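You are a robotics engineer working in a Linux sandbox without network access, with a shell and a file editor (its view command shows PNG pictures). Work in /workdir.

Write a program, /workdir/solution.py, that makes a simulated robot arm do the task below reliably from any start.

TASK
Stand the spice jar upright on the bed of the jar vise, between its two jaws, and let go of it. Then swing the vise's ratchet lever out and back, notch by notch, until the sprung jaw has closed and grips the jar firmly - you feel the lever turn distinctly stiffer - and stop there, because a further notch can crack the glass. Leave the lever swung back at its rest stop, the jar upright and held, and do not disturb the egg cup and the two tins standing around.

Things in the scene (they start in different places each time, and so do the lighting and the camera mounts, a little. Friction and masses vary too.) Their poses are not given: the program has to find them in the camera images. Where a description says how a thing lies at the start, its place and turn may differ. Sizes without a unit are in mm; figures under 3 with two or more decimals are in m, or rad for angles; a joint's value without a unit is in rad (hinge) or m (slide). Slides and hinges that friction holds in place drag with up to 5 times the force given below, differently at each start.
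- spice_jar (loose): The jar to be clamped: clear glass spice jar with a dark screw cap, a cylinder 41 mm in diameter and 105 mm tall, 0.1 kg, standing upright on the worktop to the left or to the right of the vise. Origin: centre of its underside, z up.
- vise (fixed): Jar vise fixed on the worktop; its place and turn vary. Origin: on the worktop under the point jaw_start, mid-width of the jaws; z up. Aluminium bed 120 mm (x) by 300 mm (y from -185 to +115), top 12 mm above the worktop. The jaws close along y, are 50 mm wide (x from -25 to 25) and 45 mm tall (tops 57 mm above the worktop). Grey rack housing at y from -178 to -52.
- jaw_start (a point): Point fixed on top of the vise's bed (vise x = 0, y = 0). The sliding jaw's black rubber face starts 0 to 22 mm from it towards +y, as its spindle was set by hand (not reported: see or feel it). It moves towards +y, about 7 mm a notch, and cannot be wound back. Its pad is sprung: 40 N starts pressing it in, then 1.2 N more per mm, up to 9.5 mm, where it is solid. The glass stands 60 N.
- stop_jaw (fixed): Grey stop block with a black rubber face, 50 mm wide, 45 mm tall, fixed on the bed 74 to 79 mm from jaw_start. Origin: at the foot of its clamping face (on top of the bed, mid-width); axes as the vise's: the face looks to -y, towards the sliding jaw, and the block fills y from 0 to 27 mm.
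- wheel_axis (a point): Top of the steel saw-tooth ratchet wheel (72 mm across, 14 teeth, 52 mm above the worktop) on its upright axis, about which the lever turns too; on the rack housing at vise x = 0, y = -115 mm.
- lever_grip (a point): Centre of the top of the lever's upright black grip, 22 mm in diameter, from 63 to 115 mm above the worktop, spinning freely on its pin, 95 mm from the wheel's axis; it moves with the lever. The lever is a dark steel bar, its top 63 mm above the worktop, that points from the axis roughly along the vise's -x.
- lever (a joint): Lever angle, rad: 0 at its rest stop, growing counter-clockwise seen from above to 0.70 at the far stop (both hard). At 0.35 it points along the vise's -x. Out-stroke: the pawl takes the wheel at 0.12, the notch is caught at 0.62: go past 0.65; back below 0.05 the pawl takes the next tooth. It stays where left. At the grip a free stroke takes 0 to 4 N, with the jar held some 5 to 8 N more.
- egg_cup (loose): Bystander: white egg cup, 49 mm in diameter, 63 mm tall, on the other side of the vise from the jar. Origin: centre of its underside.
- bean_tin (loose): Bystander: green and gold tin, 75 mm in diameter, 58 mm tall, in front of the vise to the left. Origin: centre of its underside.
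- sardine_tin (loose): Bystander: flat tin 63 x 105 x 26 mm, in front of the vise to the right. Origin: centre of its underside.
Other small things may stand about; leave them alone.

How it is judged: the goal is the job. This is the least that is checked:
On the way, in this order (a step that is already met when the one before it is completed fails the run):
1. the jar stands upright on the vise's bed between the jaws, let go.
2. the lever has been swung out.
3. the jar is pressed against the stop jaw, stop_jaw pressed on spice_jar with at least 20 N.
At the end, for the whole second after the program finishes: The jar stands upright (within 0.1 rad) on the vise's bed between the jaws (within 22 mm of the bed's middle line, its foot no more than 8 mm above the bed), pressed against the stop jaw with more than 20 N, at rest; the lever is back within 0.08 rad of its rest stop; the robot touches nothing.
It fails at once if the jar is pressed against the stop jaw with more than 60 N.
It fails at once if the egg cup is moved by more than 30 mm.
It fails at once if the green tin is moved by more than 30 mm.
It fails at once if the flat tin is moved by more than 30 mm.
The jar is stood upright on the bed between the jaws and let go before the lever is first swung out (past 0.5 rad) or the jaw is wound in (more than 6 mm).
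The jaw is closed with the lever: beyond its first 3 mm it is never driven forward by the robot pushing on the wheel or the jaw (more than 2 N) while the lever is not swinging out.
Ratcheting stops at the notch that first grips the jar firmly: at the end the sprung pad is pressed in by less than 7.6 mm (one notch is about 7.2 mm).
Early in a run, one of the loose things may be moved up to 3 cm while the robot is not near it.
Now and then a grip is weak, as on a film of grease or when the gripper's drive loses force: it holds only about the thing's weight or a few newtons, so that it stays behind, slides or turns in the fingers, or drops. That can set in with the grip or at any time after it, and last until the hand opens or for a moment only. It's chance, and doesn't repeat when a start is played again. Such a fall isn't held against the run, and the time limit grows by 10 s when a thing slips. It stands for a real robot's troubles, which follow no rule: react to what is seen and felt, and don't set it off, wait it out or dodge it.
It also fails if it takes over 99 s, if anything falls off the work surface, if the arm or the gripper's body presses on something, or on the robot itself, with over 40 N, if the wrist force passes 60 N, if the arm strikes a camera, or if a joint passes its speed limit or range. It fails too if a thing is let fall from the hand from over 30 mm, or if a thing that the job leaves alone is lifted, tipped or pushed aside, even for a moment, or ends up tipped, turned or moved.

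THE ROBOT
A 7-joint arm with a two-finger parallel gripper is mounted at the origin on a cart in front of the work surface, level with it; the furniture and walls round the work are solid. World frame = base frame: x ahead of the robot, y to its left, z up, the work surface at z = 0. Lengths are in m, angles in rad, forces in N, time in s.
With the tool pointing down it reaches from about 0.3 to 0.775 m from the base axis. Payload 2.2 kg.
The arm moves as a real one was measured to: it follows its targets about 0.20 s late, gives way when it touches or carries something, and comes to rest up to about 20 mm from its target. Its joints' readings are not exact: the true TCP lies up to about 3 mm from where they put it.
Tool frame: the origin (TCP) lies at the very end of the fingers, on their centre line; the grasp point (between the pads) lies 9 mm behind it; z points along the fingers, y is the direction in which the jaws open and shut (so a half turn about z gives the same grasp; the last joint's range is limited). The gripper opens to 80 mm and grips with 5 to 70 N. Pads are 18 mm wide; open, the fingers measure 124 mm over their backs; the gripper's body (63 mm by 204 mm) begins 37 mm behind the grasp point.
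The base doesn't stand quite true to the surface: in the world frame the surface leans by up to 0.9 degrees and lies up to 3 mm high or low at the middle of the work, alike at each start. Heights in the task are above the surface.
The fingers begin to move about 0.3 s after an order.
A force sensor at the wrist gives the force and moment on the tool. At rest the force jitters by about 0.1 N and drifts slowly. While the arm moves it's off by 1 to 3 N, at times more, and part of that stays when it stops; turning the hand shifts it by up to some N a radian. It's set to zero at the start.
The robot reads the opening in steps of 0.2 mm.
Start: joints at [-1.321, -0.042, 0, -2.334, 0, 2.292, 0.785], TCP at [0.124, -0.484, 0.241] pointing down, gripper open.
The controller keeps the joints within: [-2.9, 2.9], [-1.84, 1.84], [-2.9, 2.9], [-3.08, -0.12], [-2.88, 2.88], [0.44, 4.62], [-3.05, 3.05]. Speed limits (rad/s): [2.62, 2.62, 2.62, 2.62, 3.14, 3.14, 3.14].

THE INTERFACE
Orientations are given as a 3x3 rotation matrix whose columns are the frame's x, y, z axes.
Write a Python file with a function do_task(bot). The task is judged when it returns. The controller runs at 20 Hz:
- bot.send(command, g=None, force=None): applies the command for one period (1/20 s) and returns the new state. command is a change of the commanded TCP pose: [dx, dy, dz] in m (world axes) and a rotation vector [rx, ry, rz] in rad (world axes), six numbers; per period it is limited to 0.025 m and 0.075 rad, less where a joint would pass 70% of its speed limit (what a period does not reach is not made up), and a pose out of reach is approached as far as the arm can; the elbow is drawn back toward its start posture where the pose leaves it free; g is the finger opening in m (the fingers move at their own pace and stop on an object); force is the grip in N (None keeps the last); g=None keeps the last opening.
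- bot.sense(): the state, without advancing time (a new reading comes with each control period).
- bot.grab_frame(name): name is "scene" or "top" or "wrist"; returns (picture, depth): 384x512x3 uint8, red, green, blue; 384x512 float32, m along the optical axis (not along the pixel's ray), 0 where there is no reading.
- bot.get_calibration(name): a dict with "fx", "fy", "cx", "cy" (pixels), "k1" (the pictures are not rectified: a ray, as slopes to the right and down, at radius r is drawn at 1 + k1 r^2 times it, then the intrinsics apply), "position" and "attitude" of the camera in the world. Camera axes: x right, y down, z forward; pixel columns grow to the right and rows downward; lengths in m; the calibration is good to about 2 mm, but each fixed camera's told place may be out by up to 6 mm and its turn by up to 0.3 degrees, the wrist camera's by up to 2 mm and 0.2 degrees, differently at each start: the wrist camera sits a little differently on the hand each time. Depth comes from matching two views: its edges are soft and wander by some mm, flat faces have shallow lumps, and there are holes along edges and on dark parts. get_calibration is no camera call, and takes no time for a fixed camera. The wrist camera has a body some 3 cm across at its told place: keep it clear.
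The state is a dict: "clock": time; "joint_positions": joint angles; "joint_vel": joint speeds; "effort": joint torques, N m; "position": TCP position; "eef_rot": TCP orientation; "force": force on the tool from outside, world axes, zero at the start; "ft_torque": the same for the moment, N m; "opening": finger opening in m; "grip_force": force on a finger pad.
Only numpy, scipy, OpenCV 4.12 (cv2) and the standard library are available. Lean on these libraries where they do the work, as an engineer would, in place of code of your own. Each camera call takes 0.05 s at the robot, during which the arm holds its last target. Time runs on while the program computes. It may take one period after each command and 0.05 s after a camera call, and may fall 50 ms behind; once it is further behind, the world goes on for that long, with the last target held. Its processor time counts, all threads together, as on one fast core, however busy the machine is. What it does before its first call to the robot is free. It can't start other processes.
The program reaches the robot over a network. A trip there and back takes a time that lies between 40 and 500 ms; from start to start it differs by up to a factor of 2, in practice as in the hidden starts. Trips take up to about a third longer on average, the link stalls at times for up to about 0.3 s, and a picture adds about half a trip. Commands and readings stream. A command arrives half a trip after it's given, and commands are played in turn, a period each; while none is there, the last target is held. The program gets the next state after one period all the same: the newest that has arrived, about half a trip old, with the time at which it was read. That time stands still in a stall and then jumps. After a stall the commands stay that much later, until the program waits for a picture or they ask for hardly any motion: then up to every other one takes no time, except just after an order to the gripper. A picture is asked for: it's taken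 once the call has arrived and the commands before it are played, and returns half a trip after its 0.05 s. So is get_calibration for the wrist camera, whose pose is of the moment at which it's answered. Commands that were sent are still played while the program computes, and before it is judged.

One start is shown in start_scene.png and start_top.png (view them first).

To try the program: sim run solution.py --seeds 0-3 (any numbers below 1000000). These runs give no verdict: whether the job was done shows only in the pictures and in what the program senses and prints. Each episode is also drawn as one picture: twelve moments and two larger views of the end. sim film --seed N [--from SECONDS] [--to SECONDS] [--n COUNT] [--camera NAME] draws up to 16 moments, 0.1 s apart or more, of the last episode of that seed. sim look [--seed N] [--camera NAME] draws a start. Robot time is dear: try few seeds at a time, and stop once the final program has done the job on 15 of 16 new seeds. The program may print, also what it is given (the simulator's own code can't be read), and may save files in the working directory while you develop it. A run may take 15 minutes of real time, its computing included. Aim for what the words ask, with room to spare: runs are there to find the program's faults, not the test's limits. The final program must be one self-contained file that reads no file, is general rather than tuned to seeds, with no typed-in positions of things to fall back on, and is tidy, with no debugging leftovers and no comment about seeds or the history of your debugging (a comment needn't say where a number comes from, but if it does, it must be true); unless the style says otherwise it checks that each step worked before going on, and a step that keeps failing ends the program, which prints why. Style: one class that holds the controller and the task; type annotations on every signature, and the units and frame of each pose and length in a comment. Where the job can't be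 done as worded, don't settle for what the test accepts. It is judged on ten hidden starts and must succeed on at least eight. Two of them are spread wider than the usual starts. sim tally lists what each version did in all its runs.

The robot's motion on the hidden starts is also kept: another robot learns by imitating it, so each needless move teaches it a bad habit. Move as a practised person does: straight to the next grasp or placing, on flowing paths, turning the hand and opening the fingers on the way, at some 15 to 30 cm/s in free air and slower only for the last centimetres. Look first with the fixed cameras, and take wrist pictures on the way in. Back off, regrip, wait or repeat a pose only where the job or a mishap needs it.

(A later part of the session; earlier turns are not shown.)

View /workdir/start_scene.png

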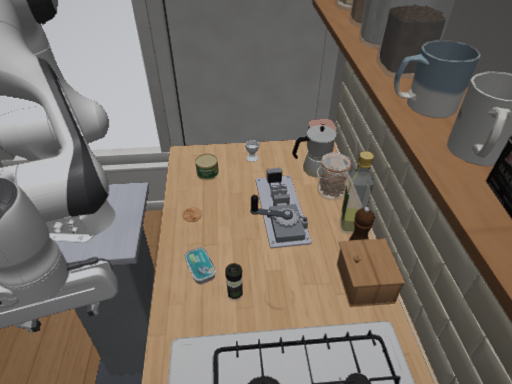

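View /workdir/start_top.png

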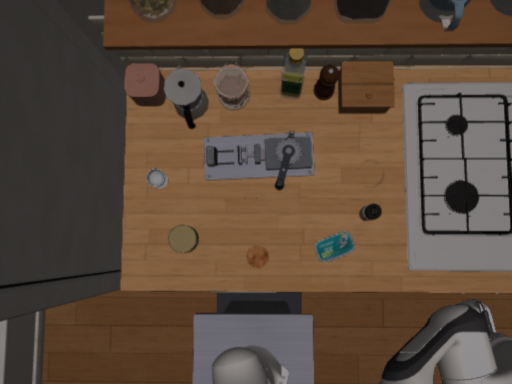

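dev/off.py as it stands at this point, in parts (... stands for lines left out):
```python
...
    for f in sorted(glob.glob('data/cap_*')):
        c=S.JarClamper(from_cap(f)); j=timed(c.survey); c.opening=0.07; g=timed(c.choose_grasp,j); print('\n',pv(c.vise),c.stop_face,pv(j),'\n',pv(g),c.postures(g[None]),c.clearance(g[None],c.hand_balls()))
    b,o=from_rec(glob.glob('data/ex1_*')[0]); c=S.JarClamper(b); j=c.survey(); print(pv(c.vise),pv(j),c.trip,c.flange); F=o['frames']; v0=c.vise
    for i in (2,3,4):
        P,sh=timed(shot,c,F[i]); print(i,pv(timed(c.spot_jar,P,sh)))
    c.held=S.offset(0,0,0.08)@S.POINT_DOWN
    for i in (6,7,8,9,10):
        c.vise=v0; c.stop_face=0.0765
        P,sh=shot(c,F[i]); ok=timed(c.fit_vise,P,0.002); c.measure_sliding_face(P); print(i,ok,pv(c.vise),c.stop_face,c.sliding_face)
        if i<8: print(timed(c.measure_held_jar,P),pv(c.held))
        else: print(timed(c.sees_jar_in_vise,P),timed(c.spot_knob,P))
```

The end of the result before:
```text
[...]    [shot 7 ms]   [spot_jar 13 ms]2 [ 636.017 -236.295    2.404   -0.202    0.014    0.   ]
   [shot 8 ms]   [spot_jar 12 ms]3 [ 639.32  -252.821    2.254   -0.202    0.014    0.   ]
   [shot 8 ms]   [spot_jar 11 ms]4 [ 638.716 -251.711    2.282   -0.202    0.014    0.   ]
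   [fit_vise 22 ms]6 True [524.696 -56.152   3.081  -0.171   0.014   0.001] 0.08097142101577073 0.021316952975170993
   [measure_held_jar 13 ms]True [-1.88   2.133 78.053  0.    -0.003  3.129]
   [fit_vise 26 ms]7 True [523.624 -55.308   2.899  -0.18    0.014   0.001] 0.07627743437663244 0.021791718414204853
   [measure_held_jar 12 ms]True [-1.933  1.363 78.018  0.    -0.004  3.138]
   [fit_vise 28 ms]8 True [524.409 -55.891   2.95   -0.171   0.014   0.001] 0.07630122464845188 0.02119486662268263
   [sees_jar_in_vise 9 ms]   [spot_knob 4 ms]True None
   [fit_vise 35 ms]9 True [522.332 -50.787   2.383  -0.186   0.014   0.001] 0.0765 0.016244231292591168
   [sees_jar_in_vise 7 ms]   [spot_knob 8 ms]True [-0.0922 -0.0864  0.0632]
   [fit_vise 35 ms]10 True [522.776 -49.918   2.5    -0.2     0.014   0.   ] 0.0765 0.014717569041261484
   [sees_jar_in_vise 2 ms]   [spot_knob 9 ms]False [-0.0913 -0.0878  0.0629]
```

```bash
cd /workdir; cat > dev/ov.py <<'E'
from off import *
from v import hcol
def overlay(c,fr):
    cam=c.pictured_hand@c.mount; L=c.lens; K=np.array([[L['fx'],0,L['cx']],[0,L['fy'],L['cy']],[0,0,1]])
    im=cv2.resize(fr['pic'][...,::-1],None,fx=2,fy=2,interpolation=cv2.INTER_CUBIC); im=cv2.convertScaleAbs(im,alpha=1.4)
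    def draw(P,col=(0,255,0)):
        u=cv2.projectPoints(S.into(cam,S.out_of(c.vise,np.array(P,float))),np.zeros(3),np.zeros(3),K,np.array([L['k1'],0,0,0]))[0][:,0]
        cv2.polylines(im,[((u*2+0.5)*16).astype(np.int32)],True,col,1,cv2.LINE_AA,4)
    def rect(b,dy=0):
        (x0,y0,_),(x1,y1,z)=b; C=np.array([(x0,y0+dy,z),(x1,y0+dy,z),(x1,y1+dy,z),(x0,y1+dy,z),(x0,y0+dy,z)]); draw(np.vstack([np.linspace(a,b,10) for a,b in zip(C,C[1:])]))
    rect(S.BED);rect(S.HOUSING);rect(S.STOP_BLOCK,c.stop_face)
    a=np.linspace(0,6.28,40); draw(np.c_[.036*np.cos(a),-.115+.036*np.sin(a),a*0+.052]); draw(np.c_[.008*np.cos(a),-.115+.008*np.sin(a),a*0+.068])
    draw([(-.025,c.sliding_face,.057),(.025,c.sliding_face,.057)],(0,0,255))
    return im
if __name__=='__main__':
    b,o=from_rec(glob.glob('data/ex1_*')[0]); c=S.JarClamper(b); j=c.survey(); F=o['frames']; v0=c.vise; ims=[]
    for i in (6,9):
        c.vise=v0; c.stop_face=0.0765
        P,sh=shot(c,F[i])
        for k in range(4): c.fit_vise(P,0.002); c.measure_sliding_face(P); print(i,pv(c.vise),c.stop_face,c.sliding_face)
        Q=S.into(c.vise,P); g=np.full((768,1024,3),0,np.uint8); col=hcol(Q[:,2][None],np.ones((1,len(Q)),bool),-0.005,0.07)[0]
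        for q,k in zip(Q,col): cv2.circle(g,(int(400-q[1]*3000),int(384-q[0]*3000)),2,tuple(map(int,k)),-1)
        for (x0,y0,_),(x1,y1,_) in (S.BED,S.HOUSING): cv2.rectangle(g,(int(400-y0*3000),int(384-x0*3000)),(int(400-y1*3000),int(384-x1*3000)),(255,255,255))
        ims.append(np.hstack([overlay(c,F[i]),g]))
    cv2.imwrite('data/w.png',np.vstack(ims))
E
OMP_NUM_THREADS=1 python3 dev/ov.py
```

View /workdir/data/w.png

```text
6 [524.696 -56.152   3.081  -0.171   0.014   0.001] 0.08097142101577073 0.021316952975170993
6 [524.815 -56.222   3.108  -0.171   0.014   0.001] 0.081 0.021360617288001572
6 [524.66  -56.276   3.138  -0.17    0.014   0.001] 0.081 0.021436005613552477
6 [524.666 -56.31    3.113  -0.17    0.014   0.001] 0.081 0.021473052794910918
9 [522.332 -50.787   2.383  -0.186   0.014   0.001] 0.0765 0.016244231292591168
9 [522.366 -50.012   2.348  -0.189   0.014   0.001] 0.0765 0.016832918502211
9 [522.419 -50.518   2.387  -0.188   0.014   0.001] 0.0765 0.016489045844690794
9 [522.576 -50.467   2.359  -0.188   0.014   0.001] 0.0765 0.01665956609571417
```

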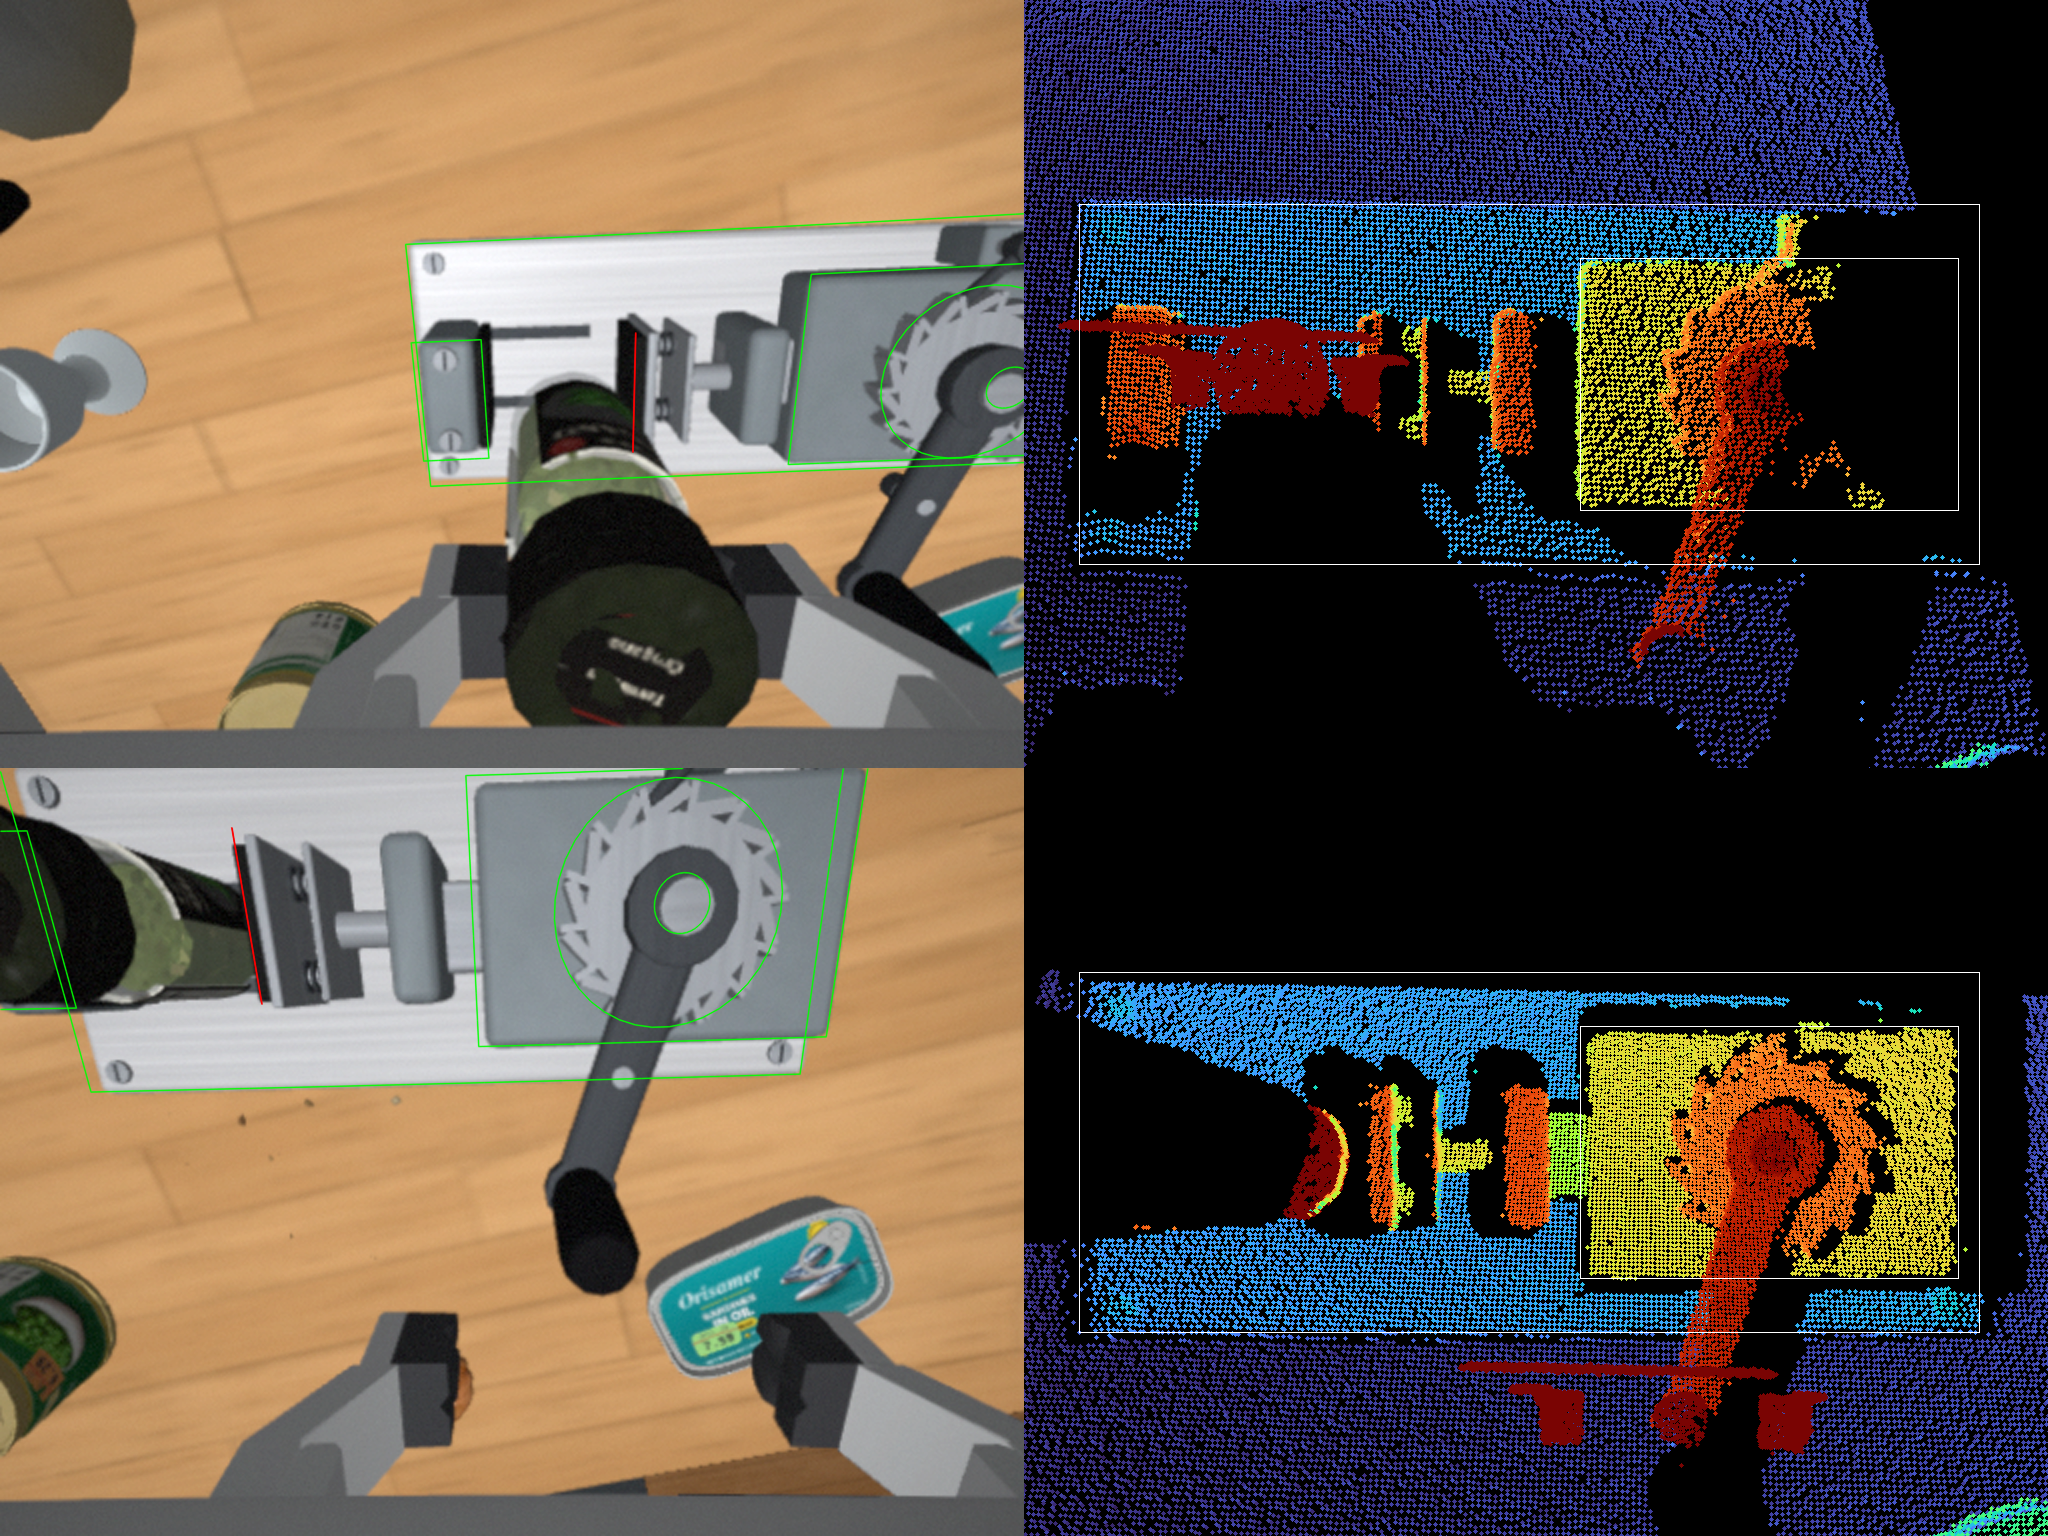

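```bash
cd /workdir; python3 - <<'E'
s=open('solution.py').read()
a=s.index("    # ----------------------------------------------------------------------------- perception")
b=s.index("    # -------------------------------------------------------------------------------- the jar")
s=s[:a]+'''    # ----------------------------------------------------------------------------- perception

    def photograph(self, name: str) -> None:
        """Take a picture with the named camera; the methods below work on the last one taken."""
        before, start = self.hand, self.state["clock"]
        self.picture, self.depth = self.bot.grab_frame(name)
        self.state = self.bot.sense()
        # The picture is a little older than the state that comes with it.
        age = min(1.0, (PERIOD + self.trip / 2) / max(self.state["clock"] - start, PERIOD))
        self.pictured_hand = twisted(self.hand, age * twist_between(self.hand, before))
        if name == "wrist":
            self.camera = self.pictured_hand @ self.mount
        else:
            lens = self.bot.get_calibration(name)
            self.camera = make_pose(lens["attitude"], lens["position"])
        self.rays = self.rays_of[name]
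        # Readings on a step in depth float between the near and the far side, so they are dropped.
        depth, window = self.depth, np.ones((3, 3), np.uint8)
        spread = cv2.dilate(depth, window) - cv2.erode(np.where(depth > 0, depth, 9), window)
        stride = 2 if name == "wrist" else 1
        rows, columns = np.nonzero(((depth > 0) & (spread < 0.045 * depth))[::stride, ::stride])
        pixels = rows * stride, columns * stride
        points = out_of(self.camera, self.rays[pixels] * depth[pixels][:, None])
        ahead = (points[:, 0] > 0.24) & (np.hypot(points[:, 0], points[:, 1]) < 1.0)
        self.points, self.colours = points[ahead], self.picture[pixels][ahead]

    def look(self) -> None:
        """Take a wrist picture, and lay the worktop and the vise on the plane that it shows."""
        self.photograph("wrist")
        flat = self.points[np.abs(self.heights(self.points)) < 0.007]
        if len(flat) > 3000:
            self.surface = fit_plane(flat)
            x, y, _ = into(self.surface, self.vise[:3, 3])
            heading = self.vise[:3, 0] @ self.surface[:3, :3]
            self.vise = self.surface @ offset(x, y, yaw=np.arctan2(heading[1], heading[0]))

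    def survey(self) -> Array:
        """Find the worktop, the vise and the obstacles with the fixed cameras; return the jar's pose."""
        clouds, planes, delays = [], [], []
        for name in ("scene", "top"):
            start = self.bot.sense()["clock"]
            self.photograph(name)
            delays.append(self.state["clock"] - start)
            clouds.append(self.points)
            planes.append(fit_plane(self.points[(np.abs(self.points[:, 2]) < 0.03)
                                                & (np.abs(self.points[:, 1]) < 0.35)]))
        self.trip = float(np.clip((min(delays) - PERIOD) / 1.5, 0.04, 0.5))
        self.surface = planes[1]
        self.search_vise()
        # Each camera's told pose is a little off, so both clouds are laid on one common worktop.
        self.surface = twisted(planes[0], twist_between(*planes) / 2)
        self.surface[2, 3] = np.clip(self.surface[2, 3], -0.003, 0.003)
        self.vise = self.upright_at(self.vise[:3, 3], 0.0)
        clouds = [cloud + np.outer(into(plane, cloud)[:, 2] - self.heights(cloud), self.up)
                  for plane, cloud in zip(planes, clouds)]
        jar = self.search_standing_jar(clouds[1])
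        if jar is None:
            jar = self.search_standing_jar(clouds[0])
        if jar is None:
            raise RuntimeError("neither fixed camera shows the jar")
        points = np.vstack(clouds)
        points = points[(self.heights(points) > 0.009) & (points[:, 2] < 0.6)]
        points = points[cylinder_distance(into(jar, points), JAR_RADIUS, JAR_LENGTH) > 0.02]
        cells = np.round(points / 0.006).astype(int) @ np.array([1, 1000, 1000_000])
        self.scenery = cKDTree(points[np.unique(cells, return_index=True)[1]], balanced_tree=False)
        self.obstacles = self.scenery
        return jar

    def search_vise(self) -> None:
        """Find the vise in a picture from above by matching its relief."""
        cell, half = 0.005, 40      # m per cell of the height map; cells from template centre to rim
        local = into(self.surface, self.points)
        local = local[(local[:, 2] < 0.3) & (np.abs(local[:, 1]) < 0.45)]
        corner = local[:, :2].min(axis=0) - half * cell / 2
        cells = np.round((local[:, :2] - corner) / cell).astype(int)
        relief = np.zeros(cells.max(axis=0) + half // 2, np.float32)
        relief[cells[:, 0], cells[:, 1]] = np.clip(local[:, 2], 0, 0.07)
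        x, y = np.mgrid[-half:half + 1, -half:half + 1] * cell
        on_bed = bed_distance(np.column_stack([x.ravel(), y.ravel()])).reshape(x.shape)
        template = np.select(
            [np.hypot(x, y - WHEEL_Y) < WHEEL_RADIUS,
             (np.abs(x) < HOUSING_HALF_WIDTH) & (y > HOUSING_ENDS[0]) & (y < HOUSING_ENDS[1]),
             (np.abs(x) < JAW_HALF_WIDTH) & (y > self.stop_face) & (y < self.stop_face + STOP_DEPTH),
             on_bed < 0], [WHEEL_TOP, HOUSING_TOP, JAW_TOP, BED_TOP])
        best_misfit = np.inf
        for yaw in np.arange(-1.2, 1.21, 0.08):
            turn = cv2.getRotationMatrix2D((half, half), np.degrees(yaw), 1)
            turned, mask = (cv2.warpAffine(image.astype(np.float32), turn, x.shape)
                            for image in (template, on_bed < 0.015))
            misfits = cv2.matchTemplate(relief, turned, cv2.TM_SQDIFF, mask=mask) / mask.sum()
            misfit, _, (column, row), _ = cv2.minMaxLoc(misfits)
            if misfit < best_misfit:
                place = corner + (np.array([row, column]) + half) * cell
                best_misfit, self.vise = misfit, self.surface @ offset(*place, yaw=yaw)
        if best_misfit > 0.018 ** 2 or not self.fit_vise(0.003):
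            raise RuntimeError("the top camera does not show the vise")

    def fit_vise(self, tolerance: float = 0.0015) -> bool:
        """Refine the vise's pose from the outline of its grey bed against the worktop, which the
        picture gives to about `tolerance` (m); tell whether enough of the outline is seen."""
        local = into(self.vise, self.points)
        from_rim = bed_distance(local[:, :2])
        worktop = (from_rim > 0.01) & (from_rim < 0.08) & (np.abs(local[:, 2]) < 0.005)
        bed = (from_rim < -0.005) & (np.abs(local[:, 2] - BED_TOP) < 0.004)
        if min(worktop.sum(), bed.sum()) < 100:
            return False
        between = np.mean([np.median(warmth(self.colours[part])) for part in (worktop, bed)])
        wood = (warmth(cv2.blur(self.picture, (3, 3))) > between).astype(np.uint8)
        edges = cv2.morphologyEx(wood, cv2.MORPH_GRADIENT, np.ones((3, 3), np.uint8)) > 0
        edges &= self.depth > 0
        camera = np.linalg.inv(self.vise) @ self.camera     # pose in the vise frame
        eye, rays = camera[:3, 3], self.rays[edges] @ camera[:3, :3].T
        seen = eye + rays * self.depth[edges][:, None]
        rays = thinned(rays[(seen[:, 2] < BED_TOP + 0.006)
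                            & (np.abs(bed_distance(seen[:, :2])) < 0.025)], 600)
        if len(rays) < 150:
            return False
        # An outline pixel grazes either the top or the foot of the bed's side.
        grazes = np.vstack([eye + rays * (level - eye[2]) / rays[:, 2:] for level in (0, BED_TOP)])

        def misfit(x: Array) -> Array:
            moved = into(offset(x[0], x[1], yaw=x[2] / TURN_RADIUS), grazes)
            return np.r_[bed_distance(moved[:, :2]).reshape(2, -1).min(axis=0), 0.1 * x]

        change = np.zeros(3)
        for scale in (0.008, tolerance):
            fit = least_squares(misfit, change, loss="cauchy", f_scale=scale, x_scale=0.01,
                                ftol=1e-4, max_nfev=15)
            change = fit.x
        if np.mean(np.abs(fit.fun) < 2 * tolerance) < 0.5:
            return False
        self.vise = self.vise @ offset(change[0], change[1], yaw=change[2] / TURN_RADIUS)
        return True

    def measure_jaws(self) -> None:
        """Read the places of the two jaws' faces from a wrist picture."""
        x, y, z = into(self.vise, self.points).T
        y = y[(np.abs(x) < JAW_HALF_WIDTH - 0.003) & (z > 0.025) & (z < JAW_TOP + 0.002)]
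        sliding = y[(y > SLIDING_FACE_RANGE[0] - 0.006) & (y < SLIDING_FACE_RANGE[1] + 0.005)]
        stop = y[(y > STOP_FACE_RANGE[0] - 0.004) & (y < STOP_FACE_RANGE[1] + 0.006)]
        if len(sliding) > 20:
            self.sliding_face = float(np.clip(np.percentile(sliding, 85), *SLIDING_FACE_RANGE))
        if len(stop) > 20:
            self.stop_face = float(np.clip(np.percentile(stop, 10), *STOP_FACE_RANGE))

    def upright_at(self, point: Array, height: float) -> Array:
        """Upright pose, turned like the vise, at `height` (m) over or under a world point (m)."""
        return make_pose(self.vise[:3, :3], point + self.up * (height - self.heights(point)))

    def search_standing_jar(self, points: Array) -> Array | None:
        """Pose of the free-standing thing with the jar's height and width in a fixed camera's
        world points (m), or None."""
        heights = self.heights(points)
        best_misfit, best = 0.03, None
        for group in clusters(points[(heights > 0.075) & (heights < 0.3)], 0.006):
            top = np.percentile(self.heights(group), 90)
            centre, radius = cv2.minEnclosingCircle(group[:, :2].astype(np.float32))
            guess = self.upright_at(np.r_[centre, top], 0.0)
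            misfit = 1.5 * abs(top - JAR_LENGTH) + 2 * abs(radius - JAR_RADIUS - 0.002)
            x, y, _ = into(self.vise, guess[:3, 3])
            is_knob = np.hypot(x, y - WHEEL_Y) < LEVER_RADIUS + 0.012 and x < -0.06
            if misfit < best_misfit and not is_knob and np.hypot(*centre) < 0.82:
                best_misfit, best = misfit, guess
        return best

    def off_hand(self) -> Array:
        """Which of the picture's points do not belong to the gripper."""
        x, y, z = into(self.pictured_hand, self.points).T
        fingers = (np.abs(x) < 0.018) & (np.abs(y) > self.state["opening"] / 2 - 0.005) & (z < 0.008)
        return ~((np.abs(x) < 0.06) & (np.abs(y) < 0.115) & (fingers | (z < -0.038)))

    def spot_jar(self, around: Array | None = None) -> Array | None:
        """Pose of the jar, standing or fallen, among the things in the picture that are new to the
        scenery, or None. With `around`, only the neighbourhood of that jar pose is searched."""
        heights = self.heights(self.points)
        searched = (heights > 0.012) & (heights < 0.135) & self.off_hand()
        if around is not None:
            searched &= cylinder_distance(into(around, self.points), JAR_RADIUS, JAR_LENGTH) < 0.06
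        sample = thinned(self.points[searched], 5000)
        new = sample[self.scenery.query(sample, distance_upper_bound=0.016)[0] > 0.016]
        for group in clusters(new, 0.008)[:5]:
            tall = self.heights(group)
            top = np.percentile(tall, 95)
            if JAR_LENGTH - 0.01 < top < JAR_LENGTH + BED_TOP + 0.01:
                guess = self.upright_at(group[tall > top - 0.008].mean(axis=0), top - JAR_LENGTH)
                jar, share = fit_cylinder(group, guess, JAR_RADIUS, JAR_LENGTH, False)
                if share > 0.7:
                    return jar
            jar = self.fit_fallen_jar(group)
            if jar is not None:
                return jar
        return None

    def fit_fallen_jar(self, group: Array) -> Array | None:
        """Pose of the jar if `group` (m, world; of the picture's points) is the jar lying or
        leaning, else None."""
        axis = np.linalg.svd(group - group.mean(axis=0), full_matrices=False)[2][0]
        along = (group - group.mean(axis=0)) @ axis
        if not 0.06 < np.ptp(along) < JAR_LENGTH + 0.03:
            return None
        turn = Rotation.align_vectors([axis, self.up], [[0, 0, 1], [1, 0, 0]], [np.inf, 1])[0]
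        guess = make_pose(turn.as_matrix(), group.mean(axis=0)) @ offset(
            x=-0.7 * JAR_RADIUS, z=(along.min() + along.max() - JAR_LENGTH) / 2)
        jar, share = fit_cylinder(group, guess, JAR_RADIUS, JAR_LENGTH, True)
        if share < 0.7:
            return None
        local = into(jar, self.points)
        on_jar = cylinder_distance(local, JAR_RADIUS, JAR_LENGTH) < 0.003
        ends = [self.colours[on_jar & (np.abs(local[:, 2] - z) < 0.009)]
                for z in (0.012, JAR_LENGTH - 0.012)]
        if min(map(len, ends)) < 5:
            return None
        # The cap is the darker end.
        return jar if ends[1].mean() < ends[0].mean() else jar @ offset(z=JAR_LENGTH) @ POINT_DOWN

    def search_lost_jar(self) -> Array:
        """Pose of the jar after a mishap, once it has come to rest."""
        last = None
        for name in ("wrist",) * 2 + ("wrist", "top", "scene") * 6:
            self.photograph(name)
            jar = self.spot_jar()
            if jar is None:
                self.hold(lambda: False, 0.15)
                continue
            if last is not None and np.linalg.norm(jar[:3, 3] - last[:3, 3]) < (
                    0.004 if name == "wrist" else 0.015):
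                return jar
            last = jar
            self.hold(lambda: False, 0.15)
        if last is None:
            raise RuntimeError("the jar got away and no camera shows it")
        return last

    def measure_held_jar(self) -> bool:
        """Update from a wrist picture where the jar sits in the hand; tell whether it is seen."""
        local = into(self.pictured_hand, self.points)
        between_fingers = (np.abs(local[:, 1]) < JAR_RADIUS - 0.004) & (local[:, 2] > -0.04)
        near = cylinder_distance(into(self.held, local), JAR_RADIUS, JAR_LENGTH) < 0.03
        on_jar = local[between_fingers & near & (self.heights(self.points) > JAW_TOP + 0.01)]
        if len(on_jar) < 100:
            return False
        held, share = fit_cylinder(on_jar, self.held, JAR_RADIUS, JAR_LENGTH, True)
        if share > 0.7:
            self.held = held
        return share > 0.7

    def stands_in_vise(self, jar: Array) -> bool:
        """Whether the jar at the pose `jar` is upright on the bed between the jaws."""
        x, y, z = into(self.vise, jar[:3, 3])
        return bool(jar[:3, 2] @ self.up > np.cos(0.1) and abs(x) < 0.014
                    and self.sliding_face < y < self.stop_face and abs(z - BED_TOP) < 0.008)

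    def sees_jar_in_vise(self) -> bool:
        """Whether a wrist picture shows the jar standing between the jaws."""
        local = into(self.seat(), self.points)
        near = self.points[(np.hypot(local[:, 0], local[:, 1]) < 0.045) & self.off_hand()
                           & (local[:, 2] > JAW_TOP - BED_TOP + 0.008) & (local[:, 2] < 0.115)]
        if len(near) < 60:
            return False
        jar, share = fit_cylinder(near, self.seat(), JAR_RADIUS, JAR_LENGTH, True)
        return share > 0.7 and self.stands_in_vise(jar)

    def spot_knob(self) -> Array | None:
        """Place (m, vise frame) of the foot of the lever's knob in a wrist picture, or None."""
        local = into(self.vise, self.points[self.off_hand()])
        x, y, z = local.T
        knob = local[(np.abs(np.hypot(x, y - WHEEL_Y) - LEVER_RADIUS) < 0.02) & (x < -0.07)
                     & (z > KNOB_FOOT + 0.012) & (z < KNOB_TOP + 0.006)]
        if len(knob) < 30:
            return None
        guess = offset(*np.median(knob[:, :2], axis=0), KNOB_FOOT)
        foot, share = fit_cylinder(knob, guess, KNOB_RADIUS, KNOB_TOP - KNOB_FOOT, False)
        return foot[:3, 3] if share > 0.7 else None

'''+s[b:]
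def rep(x,y,n=1):
    global s
    assert s.count(x)>=1,x
    s=s.replace(x,y)
a=s.index("BED = (("); b=s.index("STOP_FACE_RANGE =")
s=s[:a]+'''BED_HALF_WIDTH, BED_ENDS = 0.06, (-0.185, 0.115)
HOUSING_HALF_WIDTH, HOUSING_ENDS, HOUSING_TOP = 0.042, (-0.178, -0.052), 0.04
STOP_DEPTH = 0.027                  # of the stop block, along y
'''+s[b:]
a=s.index("def box_distance"); b=s.index("def cylinder_distance")
s=s[:a]+'''def bed_distance(points: Array) -> Array:
    """Signed distance (m) from points x, y (m, vise frame) to the outline of the vise's bed."""
    return solid_distance(np.maximum((-BED_HALF_WIDTH, BED_ENDS[0]) - points,
                                     points - (BED_HALF_WIDTH, BED_ENDS[1])))


'''+s[b:]
rep("def fit_cylinder(",'''def warmth(colours: Array) -> Array:
    """How much redder than blue RGB colours are, from -1 to 1, whatever their brightness."""
    red, blue = colours[..., 0].astype(np.float32), colours[..., 2].astype(np.float32)
    return (red - blue) / (red + blue + 1)


def pixel_rays(lens: dict) -> Array:
    """Ray of unit depth (camera axes) through each pixel of a camera with this calibration."""
    rows, columns = np.indices(PICTURE_SHAPE, dtype=float)
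    matrix = np.array([[lens["fx"], 0, lens["cx"]], [0, lens["fy"], lens["cy"]], [0, 0, 1]])
    slopes = cv2.undistortPoints(np.dstack([columns, rows]).reshape(-1, 1, 2), matrix,
                                 np.array([lens["k1"], 0, 0, 0]))
    return np.dstack([slopes.reshape(*PICTURE_SHAPE, 2), np.ones(PICTURE_SHAPE)])


def fit_plane(points: Array) -> Array:
    """Pose, z up, in the middle of the nearly level plane on which most world points (m) lie."""
    points = thinned(points, 2000)
    middle = np.median(points, axis=0)
    terms = np.column_stack([points[:, :2] - middle[:2], np.ones(len(points))])
    slope_x, slope_y, level = least_squares(
        lambda x: terms @ x - points[:, 2], np.array([0, 0, middle[2]]), lambda x: terms,
        loss="cauchy", f_scale=0.002, ftol=1e-5).x
    return make_pose(Rotation.from_rotvec([slope_y, -slope_x, 0]).as_matrix(),
                     np.r_[middle[:2], level])


def fit_cylinder(''')
rep("PERIOD = 0.05                       # s\n","PERIOD = 0.05                       # s\nPICTURE_SHAPE = (384, 512)          # rows, columns\n")
a=s.index("        self.lens = bot"); b=s.index("        self.surface = np.eye(4) ")
s=s[:a]+'''        lenses = {name: bot.get_calibration(name) for name in ("scene", "top", "wrist")}
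        self.rays_of = {name: pixel_rays(lens) for name, lens in lenses.items()}
        # Wrist camera pose in the tool frame.
        self.mount = np.linalg.inv(self.hand) @ make_pose(lenses["wrist"]["attitude"],
                                                          lenses["wrist"]["position"])

        # The last picture: its images, and the poses of camera and tool when it was taken.
        self.picture = self.depth = self.rays = np.empty(0)
        self.camera = self.pictured_hand = np.eye(4)
        self.points = self.colours = np.empty((0, 3))   # what it shows: m, world; RGB

'''+s[b:]
rep('''        points, shades = self.look()
        near = np.linalg.norm(into(jar, points) - (0, 0, JAR_LENGTH / 2), axis=1) < 0.12
        seen = self.spot_jar(points[near], shades[near])
''','''        self.look()
        seen = self.spot_jar(jar)
''')
rep("points, _ = self.look()","self.look()")
rep("self.measure_held_jar(points) and self.fit_vise(points, 0.002)","self.measure_held_jar() and self.fit_vise()")
rep("self.measure_sliding_face(points)","self.measure_jaws()")
rep("back_off: float) -> Array:\n        \"\"\"Draw the hand back by `back_off` (m), take","back_off: float) -> None:\n        \"\"\"Draw the hand back by `back_off` (m), take")
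rep("and return a wrist picture (world points, m).","and take a wrist picture.")
rep("                return self.look()[0]\n","                self.look()\n                return\n")
rep('''self, points: Array) -> None:
        """Grip the knob that a wrist picture (world points, m) shows''','''self) -> None:
        """Grip the knob that the last wrist picture shows''')
rep("self.spot_knob(points)","self.spot_knob()"); rep("points = self.leave_lever","self.leave_lever")
rep("def leave_lever(self, angle: float) -> Array","def leave_lever(self, angle: float) -> None")
rep("return a wrist picture (world points, m).","take a wrist picture."); rep("return self.look_at_lever","self.look_at_lever")
rep("self.take_lever(self.leave_lever(angle))","self.leave_lever(angle)\n                self.take_lever()")
rep('''jar: Array) -> Array:
        """Get the jar, seen at the pose `jar`, to stand in the vise. Return the wrist picture (world
        points, m) from over the lever that shows it there."""''','''jar: Array) -> None:
        """Get the jar, seen at the pose `jar`, to stand in the vise. End with the wrist picture
        from over the lever that shows it there."""''')
rep("points = self.look_at_lever","self.look_at_lever"); rep("self.fit_vise(points, 0.002)","self.fit_vise()")
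rep("self.sees_jar_in_vise(points)","self.sees_jar_in_vise()"); rep("                    return points\n","                    return\n")
rep("self.take_lever(points)","self.take_lever()")
rep("self.take_lever(self.load_vise(self.survey()))","self.load_vise(self.survey())\n        self.take_lever()")
rep("1 - room / 0.03","1 - room / 0.022")
open('solution.py','w').write(s)
E
python3 - <<'E'
s=open('/workdir/dev/off.py').read()
a=s.index("    for i in (2,3,4)")
s=s[:a]+'''    for i in (2,3,4):
        timed(shot,c,F[i]); print(i,pv(timed(c.spot_jar,j)))
    c.held=S.offset(0,0,0.08)@S.POINT_DOWN
    for i in (2,3,6,7,8,9,10):
        c.vise=v0; c.stop_face=0.0765
        shot(c,F[i]); ok=timed(c.fit_vise); c.measure_jaws(); print(i,ok,pv(c.vise),c.stop_face,c.sliding_face)
        if i in(6,7): print(timed(c.measure_held_jar),pv(c.held))
        elif i>7: print(timed(c.sees_jar_in_vise),timed(c.spot_knob))
'''
open('/workdir/dev/off.py','w').write(s)
E
cat > dev/ov.py <<'E'
from off import *
def overlay(c,jar=None):
    cam=c.camera; L=c.bot.get_calibration('wrist'); K=np.array([[L['fx'],0,L['cx']],[0,L['fy'],L['cy']],[0,0,1]])
    im=cv2.resize(c.picture[...,::-1],None,fx=2,fy=2,interpolation=cv2.INTER_CUBIC); im=cv2.convertScaleAbs(im,alpha=1.4)
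    def draw(P,col=(0,255,0),T=c.vise):
        u=cv2.projectPoints(S.into(cam,S.out_of(T,np.array(P,float))),np.zeros(3),np.zeros(3),K,np.array([L['k1'],0,0,0]))[0][:,0]
        cv2.polylines(im,[((u*2+0.5)*16).astype(np.int32)],True,col,1,cv2.LINE_AA,4)
    def rect(x1,y0,y1,z):
        x0=-x1; C=np.array([(x0,y0,z),(x1,y0,z),(x1,y1,z),(x0,y1,z),(x0,y0,z)]); draw(np.vstack([np.linspace(a,b,10) for a,b in zip(C,C[1:])]))
    rect(.06,-.185,.115,.012);rect(.042,-.178,-.052,.04);rect(.025,c.stop_face,c.stop_face+.027,.057)
    a=np.linspace(0,6.28,40); draw(np.c_[.008*np.cos(a),-.115+.008*np.sin(a),a*0+.068])
    draw([(-.025,c.sliding_face,.057),(.025,c.sliding_face,.057)],(0,0,255))
    if jar is not None:
        for z,k in((0,(255,0,0)),(.105,(0,255,255))): draw(np.c_[.0205*np.cos(a),.0205*np.sin(a),a*0+z],k,jar)
    return im
if __name__=='__main__':
    b,o=from_rec(glob.glob('data/ex1_*')[0]); c=S.JarClamper(b); j=c.survey(); F=o['frames']; v0=c.vise; ims=[]
    for i in (6,9):
        shot(c,F[i]); c.fit_vise()
        if i==6: c.measure_jaws()
        ims.append(overlay(c))
    cv2.imwrite('data/w.png',np.hstack(ims))
E
export OMP_NUM_THREADS=1; python3 dev/off.py; python3 dev/ov.py
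```

View /workdir/data/w.png

```text
   [survey 293 ms]   [choose_grasp 14 ms]
 [526.819 -53.285   2.307  -0.217   0.013  -0.002] 0.0765 [ 639.315 -237.483    0.131   -0.217    0.013   -0.002] 
 [ 640.301 -237.574   77.125   -0.217    0.013    3.14 ] (array([[-0.3962,  0.7237,  0.0477, -1.6474, -0.0496,  2.3576,  0.6775]]), array([ True])) [0.0225]
   [survey 233 ms]   [choose_grasp 185 ms]
 [592.534  16.678  -3.014   0.038   0.012  -0.003] 0.0765 [407.164 313.097  -1.749   0.038   0.012  -0.003] 
 [406.297 319.213  77.662  -1.282   0.75    3.125] (array([[ 0.4283,  0.3881,  0.0698, -2.3023,  1.2485,  2.3844,  1.4717]]), array([ True])) [0.0195]
   [survey 229 ms]   [choose_grasp 16 ms]
 [547.115  23.767   2.647  -0.179   0.01    0.002] 0.0765 [ 604.967 -261.014    0.682   -0.179    0.01     0.002] 
 [ 605.712 -261.341   77.678   -0.179    0.01    -3.139] (array([[-0.4492,  0.6602,  0.0458, -1.7621, -0.0421,  2.4108,  0.5832]]), array([ True])) [0.045]
   [survey 227 ms]   [choose_grasp 210 ms]
 [558.429  51.582   1.022   0.198   0.016   0.009] 0.0765 [450.762 318.613   3.927   0.198   0.016   0.009] 
 [450.957 324.212  83.381  -1.388   0.758   3.119] (array([[ 0.3996,  0.4381,  0.0728, -2.2042,  1.2579,  2.3983,  1.5525]]), array([ True])) [0.0204]
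[526.736 -53.433   2.346  -0.216   0.012  -0.001] [ 639.95  -236.357    0.282   -0.216    0.012   -0.001] 0.061133333333333324 [[ 0.7071  0.7071 -0.     -0.    ]
 [-0.7071  0.7071 -0.     -0.    ]
 [-0.      0.      1.      0.2192]
 [ 0.      0.      0.      1.    ]]
   [shot 9 ms]   [spot_jar 8 ms]2 [ 635.819 -236.73     2.443   -0.216    0.01    -0.01 ]
   [shot 9 ms]   [spot_jar 8 ms]3 [ 639.503 -253.777    2.284   -0.216    0.011   -0.01 ]
   [shot 8 ms]   [spot_jar 10 ms]4 [ 638.666 -252.444    2.241   -0.216    0.011   -0.009]
   [fit_vise 17 ms]2 True [516.091 -58.285   1.975  -0.19    0.011  -0.01 ] 0.07733444119156965 0.012565000963171999
   [fit_vise 17 ms]3 True [516.113 -58.305   1.923  -0.188   0.011  -0.01 ] 0.07702478581755014 0.012168254249446578
   [fit_vise 15 ms]6 True [524.677 -56.264   2.882  -0.182   0.009  -0.007] 0.079 0.02067533688921489
   [measure_held_jar 9 ms]True [-1.88   2.133 78.053  0.    -0.003  3.129]
   [fit_vise 15 ms]7 True [524.336 -55.561   2.832  -0.181   0.009  -0.005] 0.079 0.02130474739115919
   [measure_held_jar 9 ms]True [-2.047  1.625 77.964  0.    -0.005  3.136]
   [fit_vise 16 ms]8 True [524.533 -56.324   2.843  -0.183   0.009  -0.007] 0.079 0.02099689064438348
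   [sees_jar_in_vise 6 ms]   [spot_knob 2 ms]True None
   [fit_vise 14 ms]9 True [521.127 -54.351   2.104  -0.183   0.011  -0.007] 0.0765 0.01636956587687089
   [sees_jar_in_vise 5 ms]   [spot_knob 6 ms]True [-0.0916 -0.0831  0.063 ]
   [fit_vise 16 ms]10 True [519.511 -62.489   2.202  -0.181   0.012  -0.005] 0.0765 0.022
   [sees_jar_in_vise 2 ms]   [spot_knob 7 ms]False [-0.0919 -0.0736  0.063 ]
```

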